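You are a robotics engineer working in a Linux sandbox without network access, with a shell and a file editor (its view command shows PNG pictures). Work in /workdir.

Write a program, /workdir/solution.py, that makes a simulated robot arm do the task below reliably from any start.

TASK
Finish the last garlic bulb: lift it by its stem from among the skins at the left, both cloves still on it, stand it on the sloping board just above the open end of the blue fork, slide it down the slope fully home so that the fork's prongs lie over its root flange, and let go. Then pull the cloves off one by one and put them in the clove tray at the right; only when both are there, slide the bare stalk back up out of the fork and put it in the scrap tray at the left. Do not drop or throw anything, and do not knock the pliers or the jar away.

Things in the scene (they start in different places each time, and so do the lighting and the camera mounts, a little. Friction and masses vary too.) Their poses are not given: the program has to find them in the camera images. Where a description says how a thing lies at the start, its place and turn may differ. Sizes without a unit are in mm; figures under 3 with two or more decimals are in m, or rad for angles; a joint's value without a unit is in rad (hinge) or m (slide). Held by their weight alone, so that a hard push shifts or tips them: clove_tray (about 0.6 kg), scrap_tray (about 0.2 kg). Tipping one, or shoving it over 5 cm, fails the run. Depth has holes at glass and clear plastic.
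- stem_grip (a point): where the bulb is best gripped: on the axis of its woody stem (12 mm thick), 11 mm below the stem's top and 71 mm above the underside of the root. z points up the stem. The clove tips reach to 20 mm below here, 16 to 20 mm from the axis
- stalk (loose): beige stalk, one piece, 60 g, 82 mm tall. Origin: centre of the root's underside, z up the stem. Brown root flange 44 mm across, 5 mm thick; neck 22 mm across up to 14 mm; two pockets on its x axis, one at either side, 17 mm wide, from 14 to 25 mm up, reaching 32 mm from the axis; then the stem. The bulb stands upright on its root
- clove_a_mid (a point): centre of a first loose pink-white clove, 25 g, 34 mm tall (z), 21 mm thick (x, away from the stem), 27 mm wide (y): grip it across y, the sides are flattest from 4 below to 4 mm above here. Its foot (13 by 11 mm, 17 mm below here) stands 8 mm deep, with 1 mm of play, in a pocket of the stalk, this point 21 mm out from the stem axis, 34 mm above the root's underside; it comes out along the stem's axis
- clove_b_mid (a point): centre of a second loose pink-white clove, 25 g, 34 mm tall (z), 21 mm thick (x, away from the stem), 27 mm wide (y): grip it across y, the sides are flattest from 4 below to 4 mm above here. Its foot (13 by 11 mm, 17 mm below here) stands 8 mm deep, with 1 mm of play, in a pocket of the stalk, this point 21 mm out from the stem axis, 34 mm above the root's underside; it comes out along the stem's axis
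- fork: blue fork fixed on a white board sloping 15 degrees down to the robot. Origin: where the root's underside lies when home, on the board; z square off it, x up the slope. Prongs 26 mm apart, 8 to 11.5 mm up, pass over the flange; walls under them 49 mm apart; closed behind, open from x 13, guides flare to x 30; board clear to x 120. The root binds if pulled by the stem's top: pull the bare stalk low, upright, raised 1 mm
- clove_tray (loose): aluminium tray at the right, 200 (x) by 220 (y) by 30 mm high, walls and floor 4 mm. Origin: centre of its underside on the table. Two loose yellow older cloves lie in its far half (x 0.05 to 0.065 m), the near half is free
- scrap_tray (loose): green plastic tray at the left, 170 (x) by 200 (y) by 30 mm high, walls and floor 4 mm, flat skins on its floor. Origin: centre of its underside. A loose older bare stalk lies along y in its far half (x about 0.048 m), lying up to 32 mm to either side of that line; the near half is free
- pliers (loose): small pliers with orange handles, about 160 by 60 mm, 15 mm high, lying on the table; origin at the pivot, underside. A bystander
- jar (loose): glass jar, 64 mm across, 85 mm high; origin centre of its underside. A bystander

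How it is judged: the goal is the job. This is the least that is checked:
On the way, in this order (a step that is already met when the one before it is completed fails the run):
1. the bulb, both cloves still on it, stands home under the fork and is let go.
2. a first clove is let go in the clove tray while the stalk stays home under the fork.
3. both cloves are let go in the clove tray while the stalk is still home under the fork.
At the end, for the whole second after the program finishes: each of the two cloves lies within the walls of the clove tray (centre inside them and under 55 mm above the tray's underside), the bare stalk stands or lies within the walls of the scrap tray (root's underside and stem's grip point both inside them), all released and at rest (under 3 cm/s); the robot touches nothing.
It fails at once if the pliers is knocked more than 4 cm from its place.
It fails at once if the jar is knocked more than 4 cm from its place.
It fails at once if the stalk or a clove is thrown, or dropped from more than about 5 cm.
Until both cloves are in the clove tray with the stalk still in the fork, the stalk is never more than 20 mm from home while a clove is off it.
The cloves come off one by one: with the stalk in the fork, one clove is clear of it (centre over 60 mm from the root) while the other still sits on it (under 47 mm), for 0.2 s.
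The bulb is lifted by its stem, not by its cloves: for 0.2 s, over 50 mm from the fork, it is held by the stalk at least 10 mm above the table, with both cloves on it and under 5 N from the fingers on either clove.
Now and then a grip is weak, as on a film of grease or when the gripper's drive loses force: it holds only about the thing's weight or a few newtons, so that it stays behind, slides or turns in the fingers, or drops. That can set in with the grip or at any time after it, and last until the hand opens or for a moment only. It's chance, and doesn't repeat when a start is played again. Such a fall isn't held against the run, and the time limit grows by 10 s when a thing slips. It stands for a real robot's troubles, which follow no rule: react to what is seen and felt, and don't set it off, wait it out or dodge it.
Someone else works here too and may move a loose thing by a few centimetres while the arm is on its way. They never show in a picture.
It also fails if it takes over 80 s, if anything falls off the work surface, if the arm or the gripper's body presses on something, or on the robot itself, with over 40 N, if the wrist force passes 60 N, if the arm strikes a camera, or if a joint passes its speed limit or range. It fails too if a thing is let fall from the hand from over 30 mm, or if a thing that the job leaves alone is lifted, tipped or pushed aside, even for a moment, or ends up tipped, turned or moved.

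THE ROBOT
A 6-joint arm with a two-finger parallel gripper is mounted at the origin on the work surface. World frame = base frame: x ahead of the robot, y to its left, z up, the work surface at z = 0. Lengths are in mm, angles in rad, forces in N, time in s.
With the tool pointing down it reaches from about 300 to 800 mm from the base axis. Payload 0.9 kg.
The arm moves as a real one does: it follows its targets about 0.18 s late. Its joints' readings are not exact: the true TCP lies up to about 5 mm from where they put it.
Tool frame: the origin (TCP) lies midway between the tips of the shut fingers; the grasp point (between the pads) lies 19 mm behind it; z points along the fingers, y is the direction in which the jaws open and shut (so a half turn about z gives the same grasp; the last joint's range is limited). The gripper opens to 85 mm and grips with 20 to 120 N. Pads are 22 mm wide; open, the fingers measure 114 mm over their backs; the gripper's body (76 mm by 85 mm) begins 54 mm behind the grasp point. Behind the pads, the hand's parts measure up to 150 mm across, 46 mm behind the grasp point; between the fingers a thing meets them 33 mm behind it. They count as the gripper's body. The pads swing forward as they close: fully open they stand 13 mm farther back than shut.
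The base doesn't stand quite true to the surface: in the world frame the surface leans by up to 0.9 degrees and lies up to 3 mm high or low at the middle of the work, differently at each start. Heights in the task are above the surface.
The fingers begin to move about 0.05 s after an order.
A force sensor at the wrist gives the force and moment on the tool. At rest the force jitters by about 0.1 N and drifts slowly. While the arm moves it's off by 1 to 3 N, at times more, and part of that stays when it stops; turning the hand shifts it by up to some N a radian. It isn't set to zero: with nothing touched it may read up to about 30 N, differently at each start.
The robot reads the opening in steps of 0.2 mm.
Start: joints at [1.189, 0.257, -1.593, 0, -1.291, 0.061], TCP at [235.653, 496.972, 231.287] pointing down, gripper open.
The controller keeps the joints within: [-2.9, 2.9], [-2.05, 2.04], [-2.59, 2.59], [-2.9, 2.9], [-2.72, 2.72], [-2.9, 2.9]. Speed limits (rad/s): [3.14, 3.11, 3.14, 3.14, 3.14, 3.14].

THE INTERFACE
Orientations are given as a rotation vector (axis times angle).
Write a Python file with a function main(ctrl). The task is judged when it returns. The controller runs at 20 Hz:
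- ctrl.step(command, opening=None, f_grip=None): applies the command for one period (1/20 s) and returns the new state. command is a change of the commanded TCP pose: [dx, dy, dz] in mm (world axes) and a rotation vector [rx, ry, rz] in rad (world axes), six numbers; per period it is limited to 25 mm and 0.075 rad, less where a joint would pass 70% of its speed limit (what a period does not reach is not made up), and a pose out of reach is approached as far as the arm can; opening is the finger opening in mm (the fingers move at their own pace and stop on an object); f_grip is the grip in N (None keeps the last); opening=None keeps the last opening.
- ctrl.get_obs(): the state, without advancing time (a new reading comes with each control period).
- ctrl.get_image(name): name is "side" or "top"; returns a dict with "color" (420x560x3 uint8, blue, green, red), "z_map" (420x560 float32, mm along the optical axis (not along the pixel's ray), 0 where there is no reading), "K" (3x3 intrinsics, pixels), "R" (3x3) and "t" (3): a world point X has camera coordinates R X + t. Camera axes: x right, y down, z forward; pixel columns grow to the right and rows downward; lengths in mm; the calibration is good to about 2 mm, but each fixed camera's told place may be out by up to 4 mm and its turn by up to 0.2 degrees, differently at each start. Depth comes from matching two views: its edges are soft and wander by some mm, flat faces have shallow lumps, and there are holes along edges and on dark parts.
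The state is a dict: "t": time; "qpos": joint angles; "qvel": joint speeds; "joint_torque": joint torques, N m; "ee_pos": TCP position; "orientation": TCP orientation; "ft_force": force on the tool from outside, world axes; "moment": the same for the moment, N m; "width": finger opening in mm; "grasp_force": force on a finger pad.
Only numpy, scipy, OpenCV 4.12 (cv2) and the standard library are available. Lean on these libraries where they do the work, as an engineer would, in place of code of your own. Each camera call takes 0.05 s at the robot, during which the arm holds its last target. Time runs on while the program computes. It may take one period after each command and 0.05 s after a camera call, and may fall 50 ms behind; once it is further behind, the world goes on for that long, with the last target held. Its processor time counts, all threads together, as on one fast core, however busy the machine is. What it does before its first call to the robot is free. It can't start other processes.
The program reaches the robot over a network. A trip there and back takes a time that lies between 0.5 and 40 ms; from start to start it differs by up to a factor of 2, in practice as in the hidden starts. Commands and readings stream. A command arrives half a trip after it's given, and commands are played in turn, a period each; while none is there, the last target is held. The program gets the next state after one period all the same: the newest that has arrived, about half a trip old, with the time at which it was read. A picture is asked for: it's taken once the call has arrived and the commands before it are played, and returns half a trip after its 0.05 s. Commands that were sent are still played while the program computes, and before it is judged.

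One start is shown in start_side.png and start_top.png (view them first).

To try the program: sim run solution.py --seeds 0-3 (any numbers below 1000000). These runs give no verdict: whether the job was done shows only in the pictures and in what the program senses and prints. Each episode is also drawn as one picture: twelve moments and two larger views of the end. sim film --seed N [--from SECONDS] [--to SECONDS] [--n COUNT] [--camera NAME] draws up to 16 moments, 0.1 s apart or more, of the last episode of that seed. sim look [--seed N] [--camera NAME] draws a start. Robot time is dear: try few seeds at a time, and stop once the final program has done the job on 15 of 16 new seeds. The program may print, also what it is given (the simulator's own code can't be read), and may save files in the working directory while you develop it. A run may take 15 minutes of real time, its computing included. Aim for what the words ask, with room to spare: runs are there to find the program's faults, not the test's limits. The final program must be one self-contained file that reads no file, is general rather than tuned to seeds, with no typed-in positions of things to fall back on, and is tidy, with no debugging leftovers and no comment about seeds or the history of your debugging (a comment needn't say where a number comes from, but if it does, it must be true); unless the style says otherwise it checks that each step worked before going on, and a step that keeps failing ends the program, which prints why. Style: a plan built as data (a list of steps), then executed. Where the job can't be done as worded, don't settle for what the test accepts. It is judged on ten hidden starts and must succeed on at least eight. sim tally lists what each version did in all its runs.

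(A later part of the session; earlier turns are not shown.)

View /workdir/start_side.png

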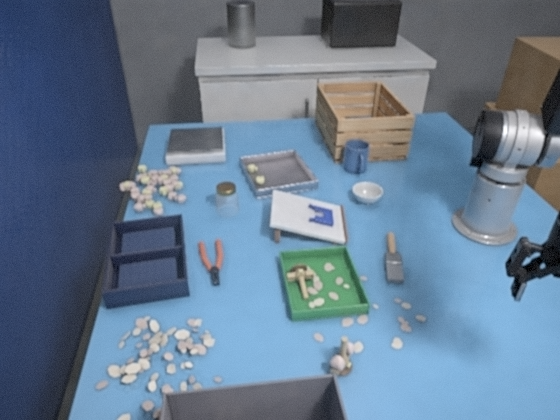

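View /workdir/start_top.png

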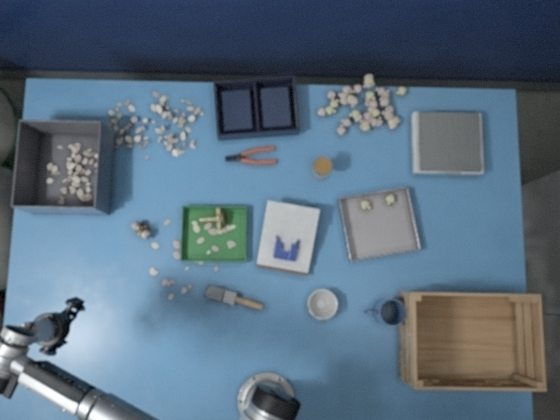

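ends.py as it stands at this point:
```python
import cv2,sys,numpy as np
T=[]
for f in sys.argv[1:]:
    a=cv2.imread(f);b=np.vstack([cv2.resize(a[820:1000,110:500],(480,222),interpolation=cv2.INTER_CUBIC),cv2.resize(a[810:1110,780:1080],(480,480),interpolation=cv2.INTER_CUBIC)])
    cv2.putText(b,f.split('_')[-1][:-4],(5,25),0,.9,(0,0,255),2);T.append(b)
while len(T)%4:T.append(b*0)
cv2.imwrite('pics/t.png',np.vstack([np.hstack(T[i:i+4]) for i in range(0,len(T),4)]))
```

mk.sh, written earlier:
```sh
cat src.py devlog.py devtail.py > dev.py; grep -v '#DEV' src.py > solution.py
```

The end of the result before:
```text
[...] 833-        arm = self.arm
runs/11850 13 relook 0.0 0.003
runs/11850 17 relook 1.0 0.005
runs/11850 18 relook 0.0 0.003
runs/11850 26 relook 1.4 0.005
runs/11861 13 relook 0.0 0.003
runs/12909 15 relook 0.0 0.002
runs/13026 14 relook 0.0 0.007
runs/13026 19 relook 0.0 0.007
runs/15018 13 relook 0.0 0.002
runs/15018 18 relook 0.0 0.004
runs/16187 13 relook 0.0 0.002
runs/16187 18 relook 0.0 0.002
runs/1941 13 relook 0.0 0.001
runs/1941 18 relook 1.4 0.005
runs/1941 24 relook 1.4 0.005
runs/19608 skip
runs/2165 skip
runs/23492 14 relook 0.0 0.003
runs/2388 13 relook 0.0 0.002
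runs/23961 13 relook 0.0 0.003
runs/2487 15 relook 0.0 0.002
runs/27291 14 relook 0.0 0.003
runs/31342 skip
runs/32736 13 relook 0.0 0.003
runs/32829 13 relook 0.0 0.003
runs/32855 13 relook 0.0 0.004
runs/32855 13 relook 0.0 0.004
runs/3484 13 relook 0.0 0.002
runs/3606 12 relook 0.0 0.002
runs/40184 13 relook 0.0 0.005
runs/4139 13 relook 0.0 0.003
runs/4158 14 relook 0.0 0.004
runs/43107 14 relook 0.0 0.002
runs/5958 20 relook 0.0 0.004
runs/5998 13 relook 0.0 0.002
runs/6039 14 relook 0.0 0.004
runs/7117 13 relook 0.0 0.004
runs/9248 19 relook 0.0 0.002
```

```bash
cd /workdir && sed -i 's/error > .03 \*\* 2/error > .02 ** 2/' src.py && sh mk.sh && sim run dev.py --seeds 214 | tee last.txt; sim run dev.py --seeds 209 | tee -a last.txt; python3 ends.py $(grep -o '/workdir/pics/film[^ ]*' last.txt)
```

View /workdir/pics/t.png

```text
seed 214: ran (59.79 s, 0.72 s of it while the program computed)
  peaks (forces smoothed over 0.04 s; joint_speed as a share of its limit): {'wrist_N': 21.6, 'joint_speed': 0.55}
  printed:
    0.0 fork [558.7  75.3  40.7] -13.9 34.4 [ 4.1  9.3 -0.7] -14.4
    11.2 calib [ 1.6  0.6 -5.6] [-4.7 -7.5 -6.1] [-2.2 -3.8 -5.4]
    11.2 clove tray [ 493.5 -153.5   -1.9] 0.0 163.4
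    11.2 scrap tray [609.5 310.5   3.3] 4.0 155.0
    11.2 cand [362.  245.2  -5.1] [-1.3 -0.7 -5.8] 163.5 0.031
    13.3 relook 0.0 0.003
    14.8 grasp 9.8 58.5 [-0.5  0.9  8.4]
    17.9 held [-0.  -0.  -3.6] -1.8 0.021
    19.7 lowered 0.6
    23.0 slide 65 -4.0 0.5 0.6 [ 6.1 -0.7  0.9]
    23.0 release 9.8 58.5
    24.3 stalk [-0.4  0.5 -0. ] -3.9 0.019 [1, -1]
    25.1 stalk [-0.4  0.5  0. ] -3.3 0.019 [1, -1]
    26.9 grasp 25.3 29.3 [-1.1 -0.   2.1]
    27.1 WEAK 25.9 11.0 30
    27.2 release 26.3 3.1
    27.5 s: could not take the upper clove: the grip has weakened
    29.5 stalk [-0.3  0.5  0. ] -3.9 0.019 [1, -1]
    31.2 grasp 25.3 29.3 [-1.5  0.3  2.6]
    33.1 WEAK 25.9 10.8 30
    34.6 clove tray [ 493.5 -153.5   -1.9] 0.0 104.5
    35.8 release 25.1 31.7
    38.5 pink 67 [ 453.4 -203.9    1.3] 22.0 False False
    39.0 stalk [-0.5  0.5  0. ] -3.0 0.021 [-1]
    40.6 grasp 25.3 29.0 [-3.   0.5  6.2]
    43.7 clove tray [ 493.5 -153.5   -1.9] 0.0 114.2
    44.9 release 25.3 29.5
    47.3 pink 51 [ 455.1 -203.4    1.3] 21.4 False False
    47.3 pink 71 [ 447.6 -110.1    2.1] 25.2 False False
    47.8 stalk [ 0.2  0.5 -0. ] -3.8 0.022 []
    49.4 grasp 10.4 58.4 [-3.1  2.3  9.4]
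    52.0 slide 50 49.4 0.5 0.004 [-0.2  0.4 -0.8]
    54.3 scrap tray [609.5 310.5   3.3] 4.0 100.4
    57.1 lowered -1.8
    57.1 release 10.4 59.2
    58.4 final [  -1.2   -1.7 -125. ] 0.014
    58.4 s: done
    runs/5958
seed 214 drawn, picture: /workdir/pics/film_182_214.png
1 run
seed 209: ran (58.64 s, 0.72 s of it while the program computed)
  peaks (forces smoothed over 0.04 s; joint_speed as a share of its limit): {'wrist_N': 21.97, 'joint_speed': 0.53}
  printed:
    0.0 fork [583.1 -38.8  44.2] -1.6 35.0 [ 1.8  9.1 -1.3] -2.7
    11.7 calib [-1.3  5.6 -9.6] [-3.6 -3.5 -8.7] [-4.7  1.  -8.2]
    11.7 clove tray [ 506.7 -360.4    2. ] 0.0 153.8
    11.7 scrap tray [590.7 359.6  -2.3] 4.0 164.9
    11.7 cand [425.2 339.5   6.2] [-0.3 -0.   6.9] 124.1 0.013
    14.3 relook 0.0 0.002
    16.0 grasp 10.0 58.5 [-0.   0.  10.2]
    19.8 held [-0.  0.  0.] -0.016 0.021
    21.6 lowered -0.3
    24.9 slide 65 -3.1 0.3 0.7 [6.5 0.5 0. ]
    24.9 release 9.8 58.4
    26.2 stalk [0.7 0.3 0. ] 1.6 0.016 [1, -1]
    27.1 stalk [ 0.6  0.3 -0. ] 1.8 0.016 [1, -1]
    28.9 grasp 25.3 29.4 [-1.   0.1  1. ]
    32.4 clove tray [ 506.7 -368.4    2. ] 0.0 91.6
    33.5 release 25.3 29.5
    36.3 pink 109 [ 432.7 -403.3    6.9] 16.9 False False
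    36.8 stalk [ 0.8  0.3 -0. ] -2.1 0.015 [-1]
    38.6 grasp 25.3 29.3 [-1.3  0.2  2.3]
    40.2 WEAK 26.1 9.2 30
    42.0 clove tray [ 506.7 -360.4    2. ] 0.0 94.4
    43.2 release 25.1 32.0
    45.7 pink 93 [ 459.  -321.6    6.2] 28.5 False False
    45.7 pink 107 [ 432.7 -403.4    6.9] 16.4 False False
    46.2 stalk [0.7 0.3 0. ] 0.4 0.017 []
    47.8 grasp 10.4 58.3 [ 0.   0.2 -0.4]
    50.4 slide 49 50.2 0.4 0.024 [-0.1  0.  -1. ]
    53.3 scrap tray [590.7 363.6  -2.3] 4.0 105.3
    55.9 lowered -0.5
    55.9 release 10.4 59.1
    57.2 final [  -1.    -1.4 -125. ] 0.012
    57.2 s: done
    runs/12909
seed 209 drawn, picture: /workdir/pics/film_183_209.png
1 run
```

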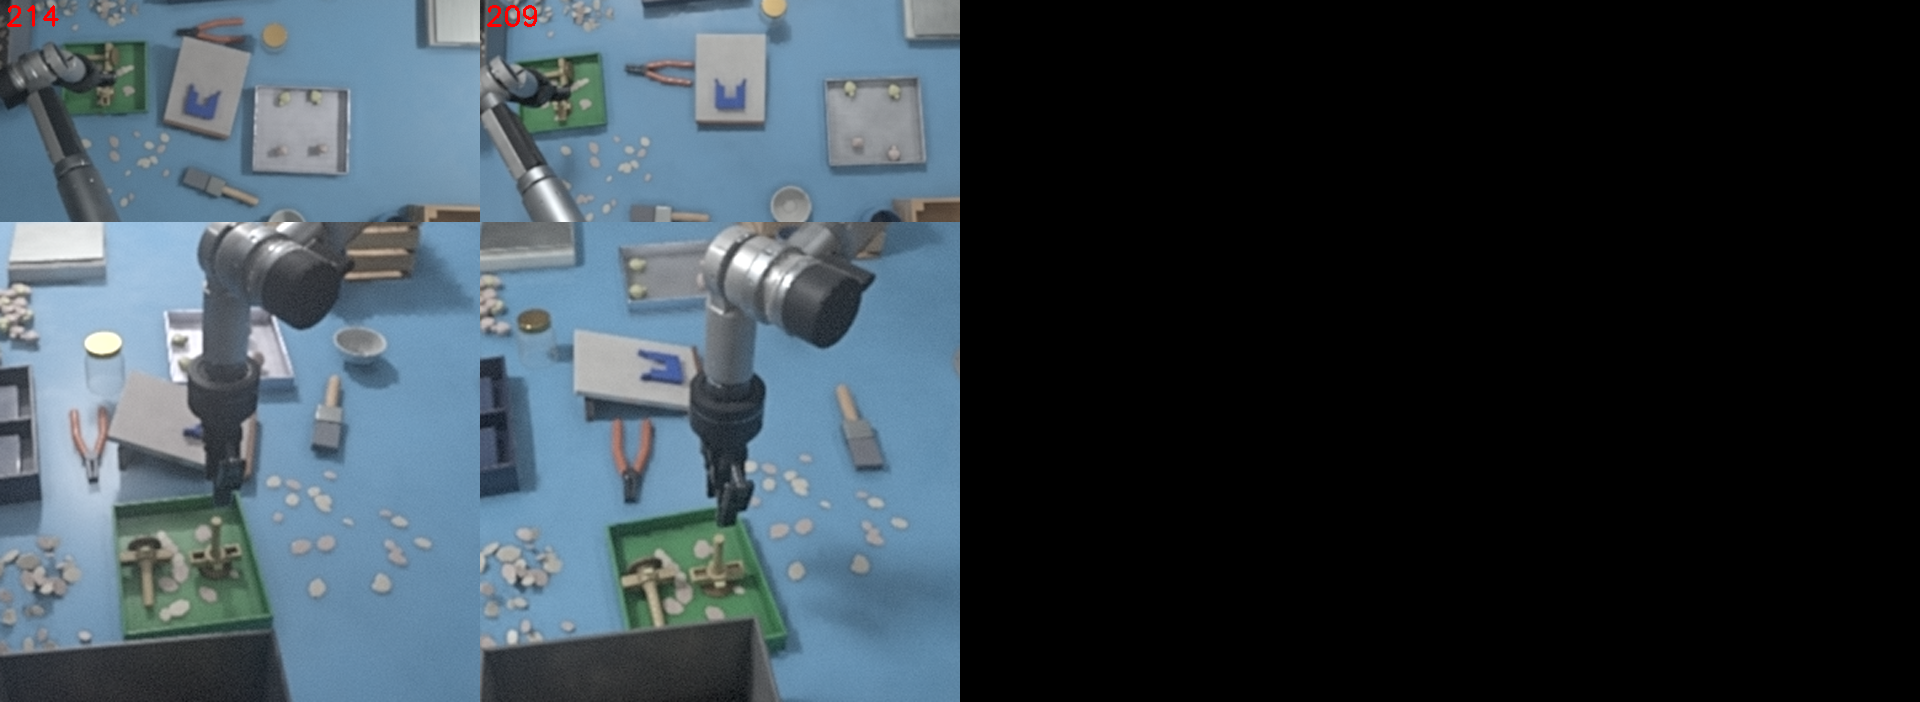

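```bash
cd /workdir && cat > t17.py <<'E'
exec(open('rp.py').read())
for d in sorted(glob.glob('runs/*')):
    QUIET=True
    try:c,S=load(d)
    except Exception as e:continue
    QUIET=False;n=[l[0] for l in c.L]
    for i in range(5,len(n)-3):
        if n[i:i+4]==['top','top','side','side'] and c.L[i][1]['t']>44 and c.L[i+3][1]['t']-c.L[i][1]['t']<.01:
            print('--',d,c.L[i][1]['t']);c.i=i
            try:print(S.find_stalk((S.view('top',2),S.view('side',2))).p)
            except StepFailed as e:print(e)
E
python3 t17.py; sim run solution.py --seeds 300-307 | tee last.txt | grep -v drawn; python3 ends.py $(grep -o '/workdir/pics/film[^ ]*' last.txt)
```

View /workdir/pics/t.png

```text
-- runs/13026 57.9
scrap tray [556.2 287.8  -0. ] -12.0 164.7
beige 50 [563.8 124.2  -0.6] 0.038 0.022 [ 0.4  0.9 -0.2]
[553.2710443  110.76556111  25.09717035]
-- runs/13026 72.5667
scrap tray [556.2 287.8  -0. ] -12.0 158.7
beige 196 [519.8 273.6   3.5] 0.038 0.016 [ 0.2  1.  -0.1]
[512.52231848 255.50270833  30.53060599]
-- runs/15018 50.3667
scrap tray [538.4 347.7   3.1] -4.0 164.0
beige 29 [546.4  36.9  34. ] 0.041 0.024 [-1.   0.  -0.2]
[569.26791581  35.461882    58.73025796]
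-- runs/16187 57.725
scrap tray [577.8 347.8  -3.1] 4.0 143.1
beige 124 [555.3 274.4   1.4] 0.039 0.02 [ 0.4  0.9 -0.2]
[544.48227698 249.00620502  41.39838193]
-- runs/16187 72.5417
scrap tray [577.8 347.8  -3.1] 4.0 149.8
beige 184 [550.4 322.9   1.3] 0.031 0.017 [-0.1  1.  -0.2]
[551.14135688 304.12013676  29.20170913]
-- runs/32855 61.5
scrap tray [614.2 356.4  -2.4] -4.0 167.5
beige 63 [486.9 129.4  -1.1] 0.025 0.01 [ 0.5  0.9 -0.1]
[477.74922911 115.40726405  25.23205835]
-- runs/32855 77.1167
scrap tray [614.2 356.4  -2.4] -4.0 157.6
beige 213 [576.6 336.4   2. ] 0.036 0.015 [ 0.1  1.  -0.2]
[574.2611548  317.65665835  30.00832179]
seed 300: ran (62.32 s, 0.72 s of it while the program computed)
  peaks (forces smoothed over 0.04 s; joint_speed as a share of its limit): {'wrist_N': 21.7, 'joint_speed': 0.59}
  printed:
    17.0 s: could not lift the bulb: the grip has weakened
    60.9 s: done
seed 301: ran (56.63 s, 0.73 s of it while the program computed)
  peaks (forces smoothed over 0.04 s; joint_speed as a share of its limit): {'wrist_N': 25.14, 'joint_speed': 0.33}
  printed:
    55.2 s: done
seed 302: ran (55.15 s, 0.72 s of it while the program computed)
  peaks (forces smoothed over 0.04 s; joint_speed as a share of its limit): {'wrist_N': 30.02, 'joint_speed': 0.48}
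  printed:
    53.8 s: done
seed 303: ran (57.04 s, 0.78 s of it while the program computed)
  peaks (forces smoothed over 0.04 s; joint_speed as a share of its limit): {'wrist_N': 25.22, 'joint_speed': 0.36}
  printed:
    55.6 s: done
seed 304: ran (57.18 s, 0.74 s of it while the program computed)
  peaks (forces smoothed over 0.04 s; joint_speed as a share of its limit): {'wrist_N': 29.42, 'joint_speed': 0.37}
  printed:
    55.8 s: done
seed 305: ran (56.25 s, 0.69 s of it while the program computed)
  peaks (forces smoothed over 0.04 s; joint_speed as a share of its limit): {'wrist_N': 18.29, 'joint_speed': 0.35}
  printed:
    54.9 s: done
seed 306: ran (55.31 s, 0.71 s of it while the program computed)
  peaks (forces smoothed over 0.04 s; joint_speed as a share of its limit): {'wrist_N': 18.62, 'joint_speed': 0.32}
  printed:
    53.9 s: done
seed 307: ran (52.97 s, 0.7 s of it while the program computed)
  peaks (forces smoothed over 0.04 s; joint_speed as a share of its limit): {'wrist_N': 30.03, 'joint_speed': 0.31}
  printed:
    51.6 s: done
8 run
```

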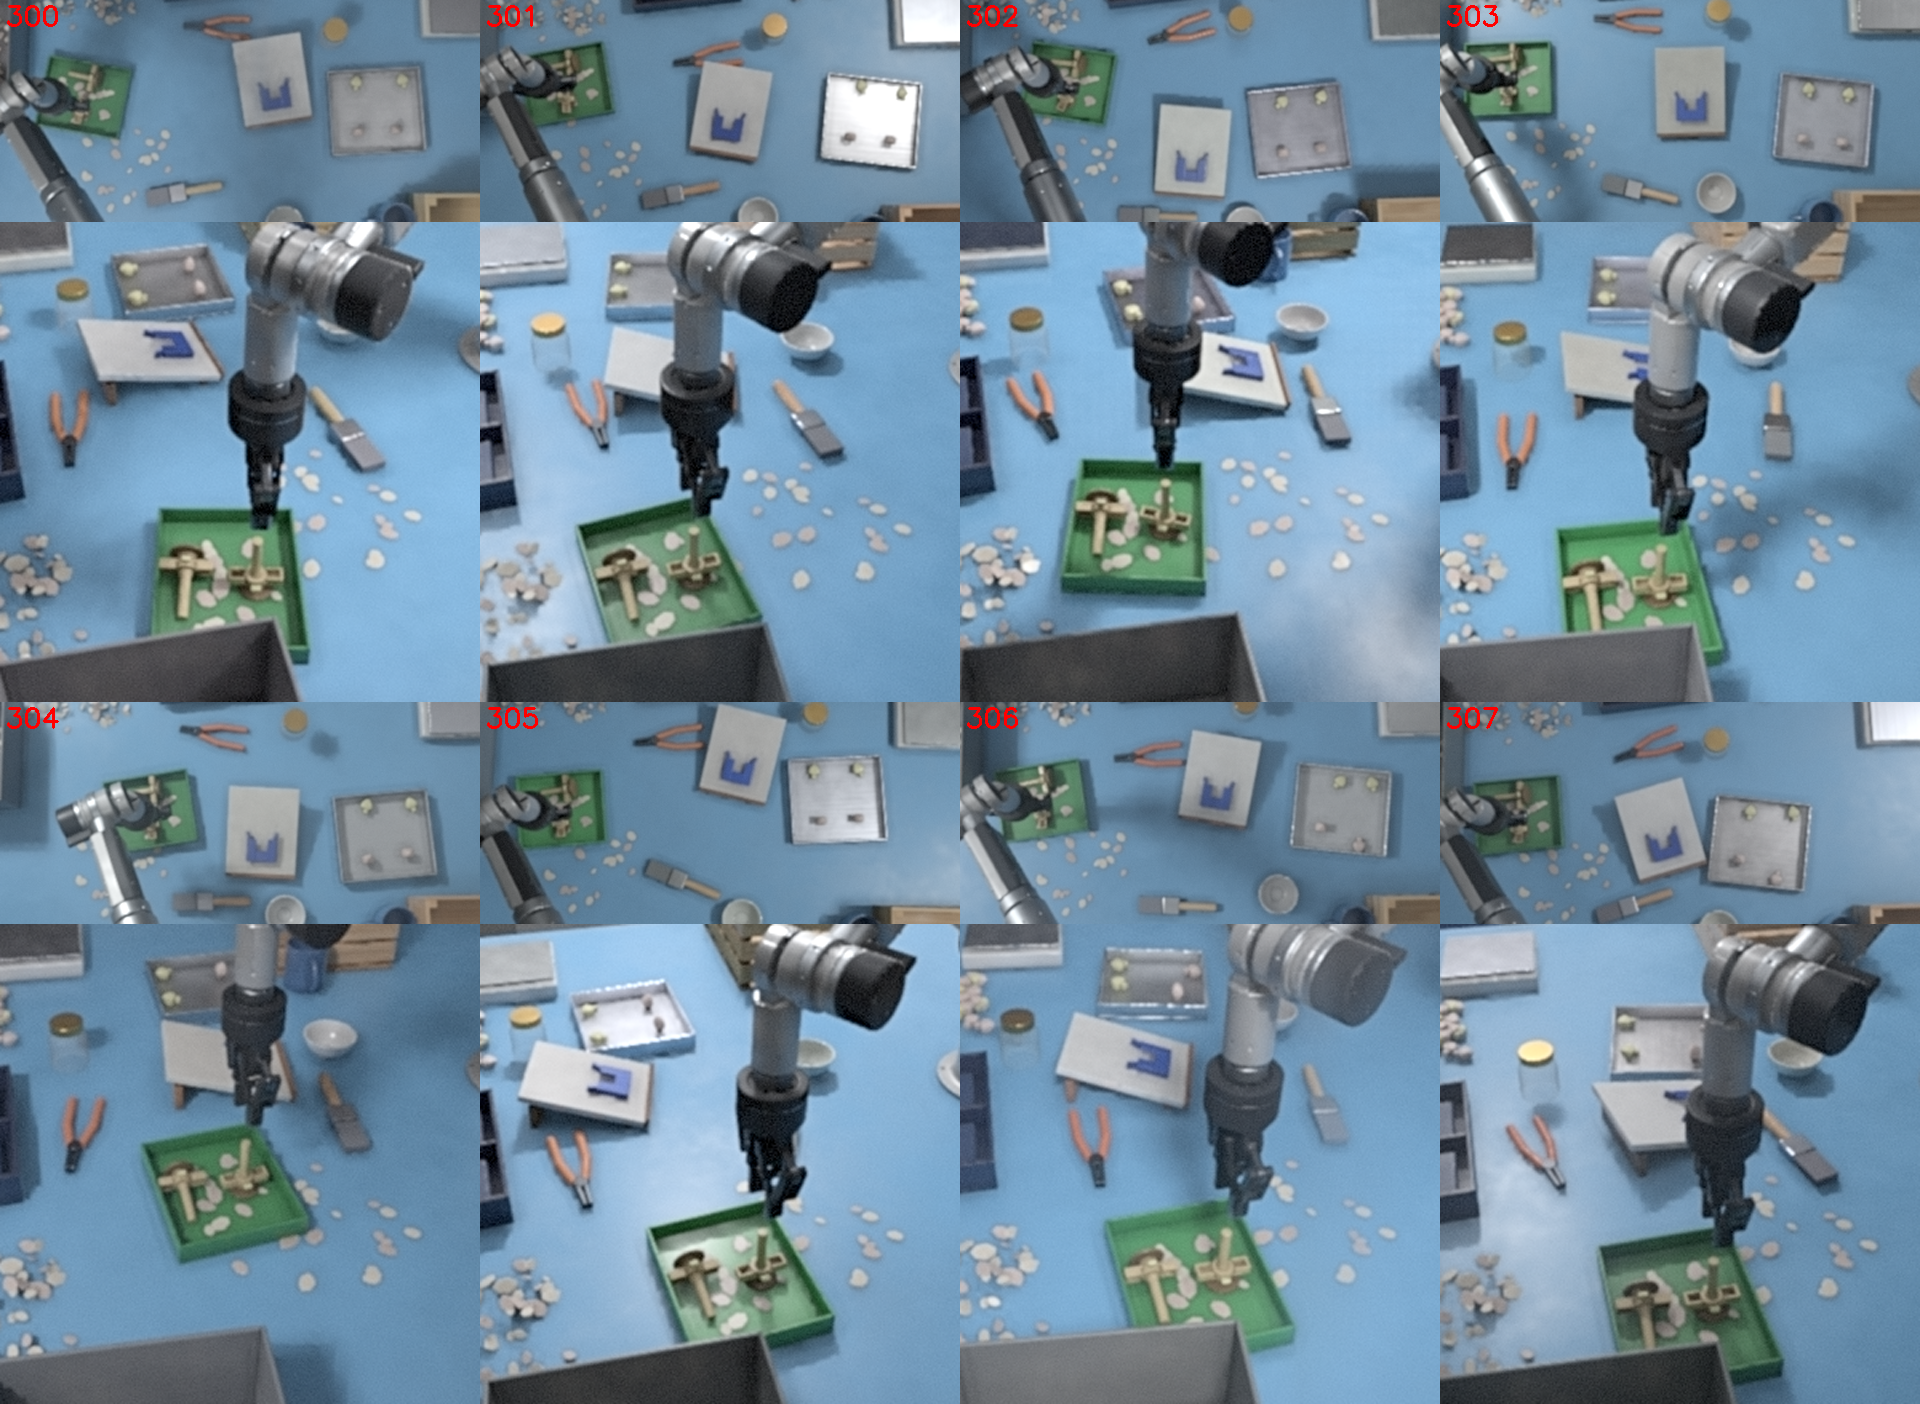

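```bash
cd /workdir && sim run solution.py --seeds 308-315 | tee last.txt | grep -v drawn; python3 ends.py $(grep -o '/workdir/pics/film[^ ]*' last.txt)
```

View /workdir/pics/t.png

```text
seed 308: ran (57.96 s, 0.74 s of it while the program computed)
  peaks (forces smoothed over 0.04 s; joint_speed as a share of its limit): {'wrist_N': 39.16, 'joint_speed': 0.37}
  printed:
    56.6 s: done
seed 309: ran (65.76 s, 0.73 s of it while the program computed)
  peaks (forces smoothed over 0.04 s; joint_speed as a share of its limit): {'wrist_N': 19.4, 'joint_speed': 0.31}
  printed:
    51.3 s: could not take the stalk: the root binds in the fork, or the grip has weakened
    64.4 s: done
seed 310: ran (57.48 s, 0.72 s of it while the program computed)
  peaks (forces smoothed over 0.04 s; joint_speed as a share of its limit): {'wrist_N': 25.18, 'joint_speed': 0.35}
  printed:
    56.1 s: done
seed 311: ran (66.87 s, 0.7 s of it while the program computed)
  peaks (forces smoothed over 0.04 s; joint_speed as a share of its limit): {'wrist_N': 23.13, 'joint_speed': 0.29}
  printed:
    14.7 s: could not lift the bulb: the grip has weakened
    53.0 s: could not take the stalk: the root binds in the fork, or the grip has weakened
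    65.5 s: done
seed 312: ran (57.68 s, 0.71 s of it while the program computed)
  peaks (forces smoothed over 0.04 s; joint_speed as a share of its limit): {'wrist_N': 32.19, 'joint_speed': 0.55}
  printed:
    56.3 s: done
seed 313: ran (57.26 s, 0.73 s of it while the program computed)
  peaks (forces smoothed over 0.04 s; joint_speed as a share of its limit): {'wrist_N': 32.05, 'joint_speed': 0.39}
  printed:
    55.9 s: done
seed 314: ran (56.53 s, 0.75 s of it while the program computed)
  peaks (forces smoothed over 0.04 s; joint_speed as a share of its limit): {'wrist_N': 22.64, 'joint_speed': 0.32}
  printed:
    55.1 s: done
seed 315: ran (56.15 s, 0.72 s of it while the program computed)
  peaks (forces smoothed over 0.04 s; joint_speed as a share of its limit): {'wrist_N': 28.05, 'joint_speed': 0.53}
  printed:
    54.8 s: done
8 run
```

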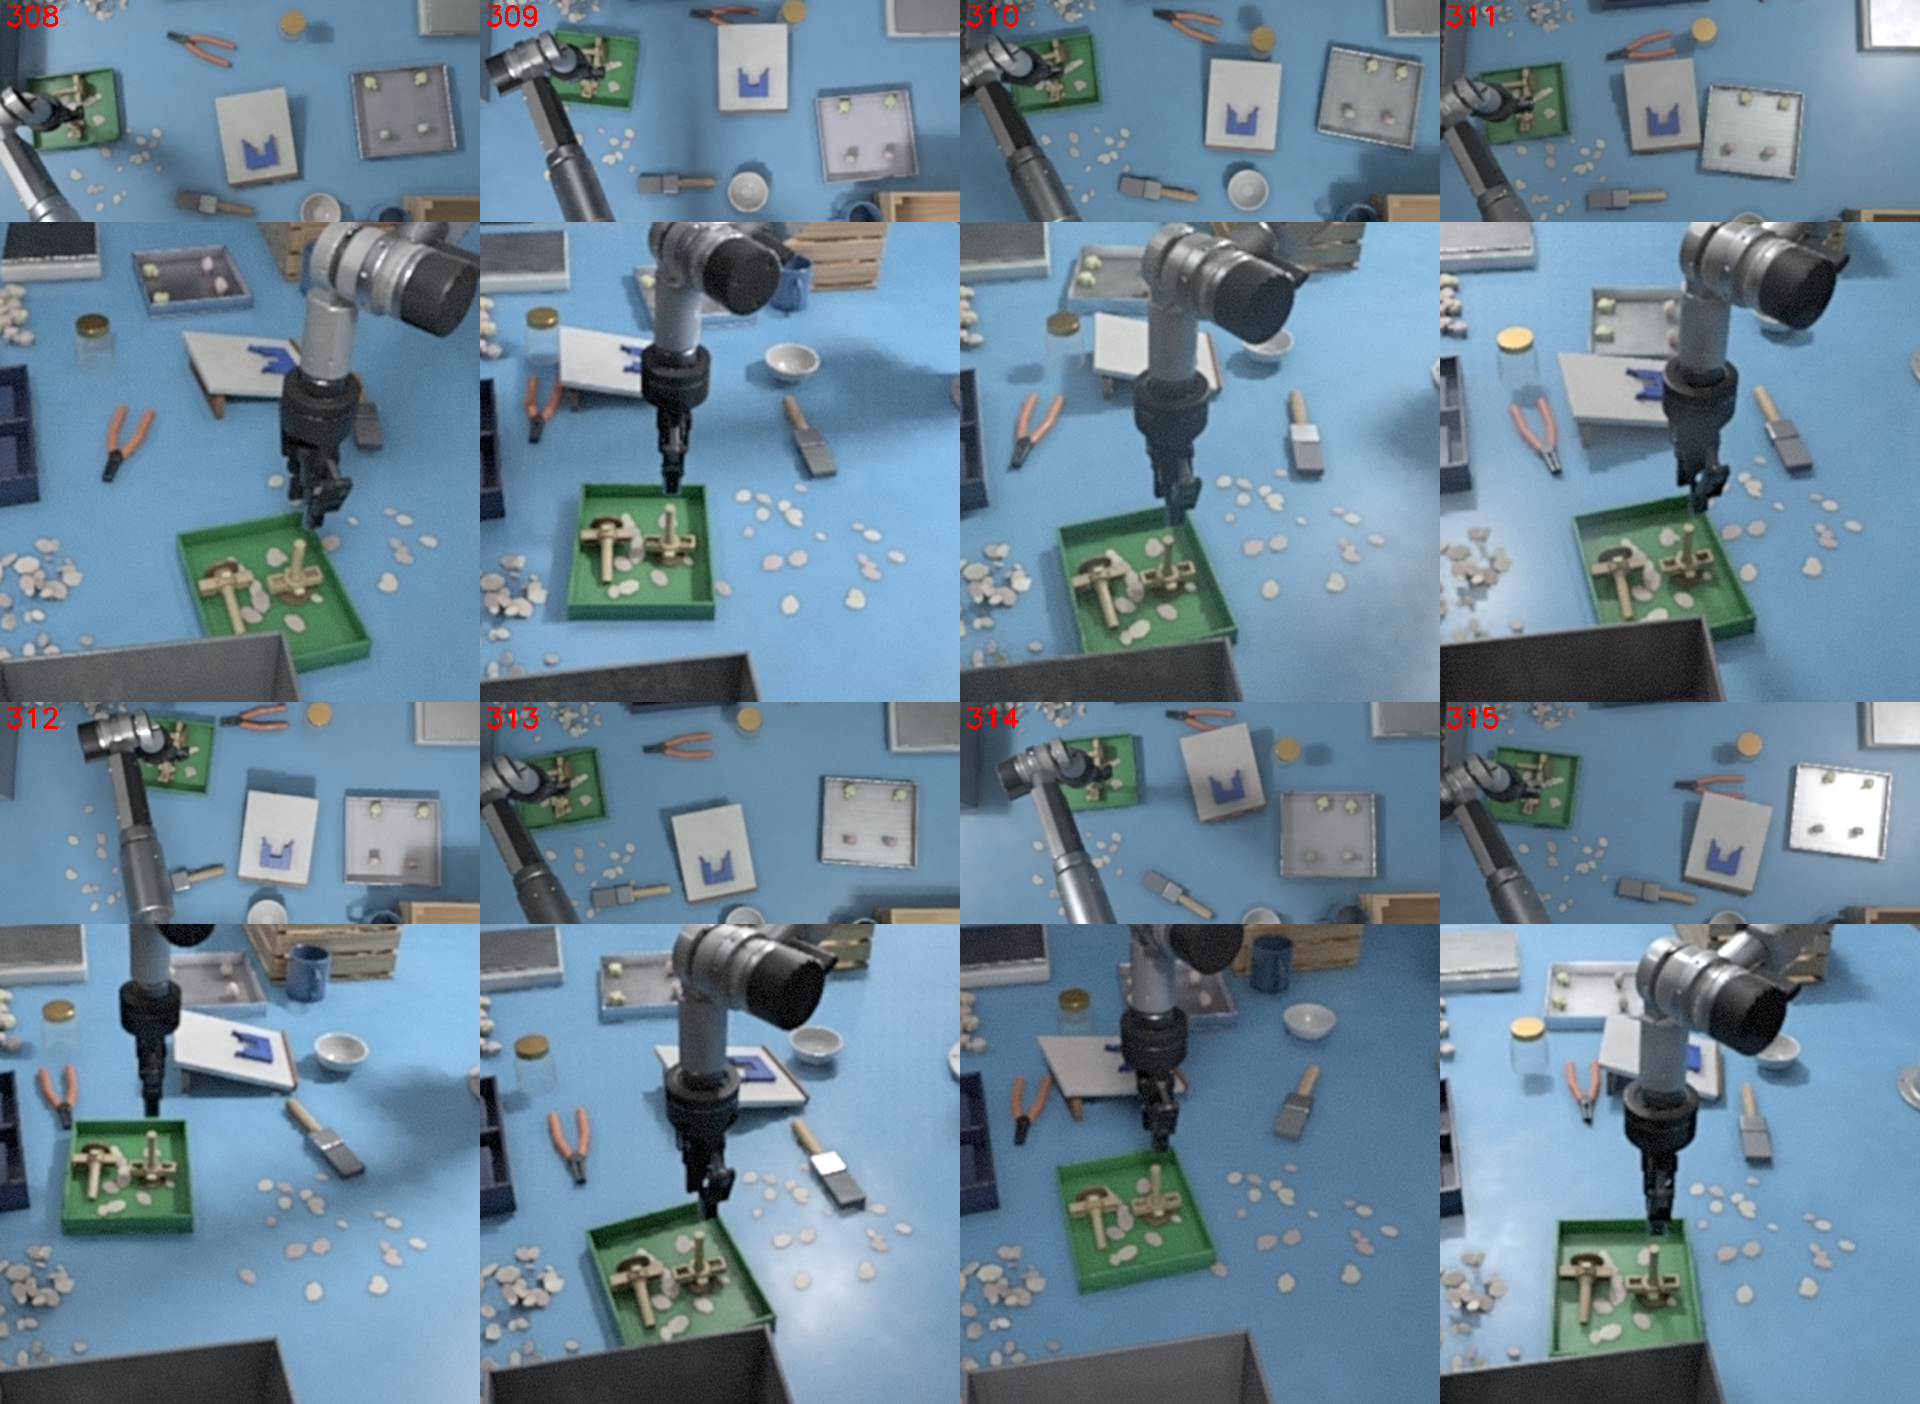

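```bash
cd /workdir && grep -n -i 'log(\|DEV\|TRACE\|seed\|open(\|pickle\|WEAK(' solution.py; python3 -m pyflakes solution.py 2>&1 | head; awk 'length>120' solution.py; wc -l solution.py; grep -n '#' solution.py | cut -c1-170; sim tally | tail -12
```

```text
589:    def grip_is_weak(self):
1056 solution.py
25:# ---------------------------------------------------------------- geometry and models
69:# A model is a list of convex parts, each a kind of surface and the points of its hull.
72:BRIGHTEST = np.array([220, 520, 780])  # blue + green + red, where the board has 540
96:# ---------------------------------------------------------------- vision
98:MAX_MISFIT = .045        # the colour error up to which a model counts as seen
99:MAX_BOARD_MISFIT = .034  # the same against the white board, which differs less from the stalk
100:FAINTEST = .65           # the least share of its contrast with the table that a thing shows
177:    offset = 3 * steps  # the solver's first stride is as long as its start vector
423:        faintest = 1 if self.on_board(guesses[0].p) else FAINTEST  # there, a faint model would match bare board
530:                continue  # the older stalk's half
532:                continue  # too far to the right to have fallen there
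563:# ---------------------------------------------------------------- motion
619:            twist = abs(turn[2] - np.arctan2(goal.p[1], goal.p[0]) + np.arctan2(last.p[1], last.p[0]))  # last joint
641:            if np.linalg.norm(self.pose.p - last.p) > 4:  # the controller drops what a period does not reach
653:            if pushes[-1] - np.median(pushes[-13:-1]) > 3:  # the sensor drifts, so it is the rise that tells
723:# ---------------------------------------------------------------- the steps
725:FEEL_HEIGHT = 7.5                   # with the TCP this high, only the thin ends of the fingers meet the fork
726:SIDE_TOUCH, SLOT_TOUCH = 39.8, -2   # the TCP's y and x when the shut fingers meet the fork's side and the slot's end
727:STEM_GRIP, LOW_GRIP = 55, 34        # the TCP's height over the root, for the bulb and for the bare stalk
728:LYING_GRIP = 5                      # the TCP's height over the surface, for a thing that has fallen
730:ENTRY = 58                          # this far up the slope the root is clear of the guides
731:MOUTH = 26                          # here its flange has just passed under the tips of the prongs
732:PADS = 19                           # the grasp point's height over the TCP
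734:RAISE = 1.2                         # the flange has 3 mm of room under the prongs
735:TRAVEL = 140                        # the TCP's height over the table between stations
741:        self.bulb = self.stalk = None   # where they were last seen
742:        self.hang = None                # how far the root hangs below the TCP
743:        self.last_mishap = np.zeros(3)  # where the hand was when a step last failed
744:        self.lateral = 0                # the root's y in the fork
843:        if turned and loose:  # only the flange's edge is down; the board turns it flat in the loose fingers
852:        if x > 9:  # it hangs askew, and the more its root leads the hand, the sooner it meets the prongs
889:                arm.release(46)  # its foot is still in the pocket
930:        sunk = np.clip(4 * (arm.held_width - arm.state["width"]), 0, 10)  # a clove tapers towards its tip
973:        self.stalk = None  # if the grip misses, it has to be searched for
1012:# ---------------------------------------------------------------- the plan
1014:# After a failure the plan resumes at `fallback`; while something is still held, the failed step is tried again.
version 21, inj.26.py: 1 runs, on seeds 115; peak wrist force 24 N, highest fall 0 mm, largest shift of a thing to be left alone 0 mm
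version 22, inj.11.py: 1 runs, on seeds 5; peak wrist force 37 N, highest fall 8 mm, largest shift of a thing to be left alone 0 mm
version 23, inj-.1.py: 1 runs, on seeds 6; peak wrist force 20 N, highest fall 1 mm, largest shift of a thing to be left alone 0 mm
version 24, inj.11.py: 1 runs, on seeds 5; peak wrist force 23 N, highest fall 0 mm, largest shift of a thing to be left alone 0 mm
version 25, inj.26.py: 1 runs, on seeds 7; peak wrist force 20 N, highest fall 1 mm, largest shift of a thing to be left alone 0 mm
version 26, inj.06.py: 1 runs, on seeds 8; peak wrist force 20 N, highest fall 1 mm, largest shift of a thing to be left alone 0 mm
version 27, inj-.17.py: 1 runs, on seeds 9; peak wrist force 19 N, highest fall 1 mm, largest shift of a thing to be left alone 0 mm
version 28, solution.py: 17 runs, on seeds 115,200-215; peak wrist force 60 N, highest fall 4 mm, largest shift of a thing to be left alone 0 mm
version 29, inj.py: 1 runs, on seeds 214; peak wrist force 22 N, highest fall 0 mm, largest shift of a thing to be left alone 0 mm
version 30, inj2.py: 1 runs, on seeds 209; peak wrist force 22 N, highest fall 0 mm, largest shift of a thing to be left alone 0 mm
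version 31, dev.py: 2 runs, on seeds 209,214; peak wrist force 22 N, highest fall 3 mm, largest shift of a thing to be left alone 0 mm
version 32, solution.py as it stands: 16 runs, on seeds 300-315; peak wrist force 39 N, highest fall 3 mm, largest shift of a thing to be left alone 0 mm
```

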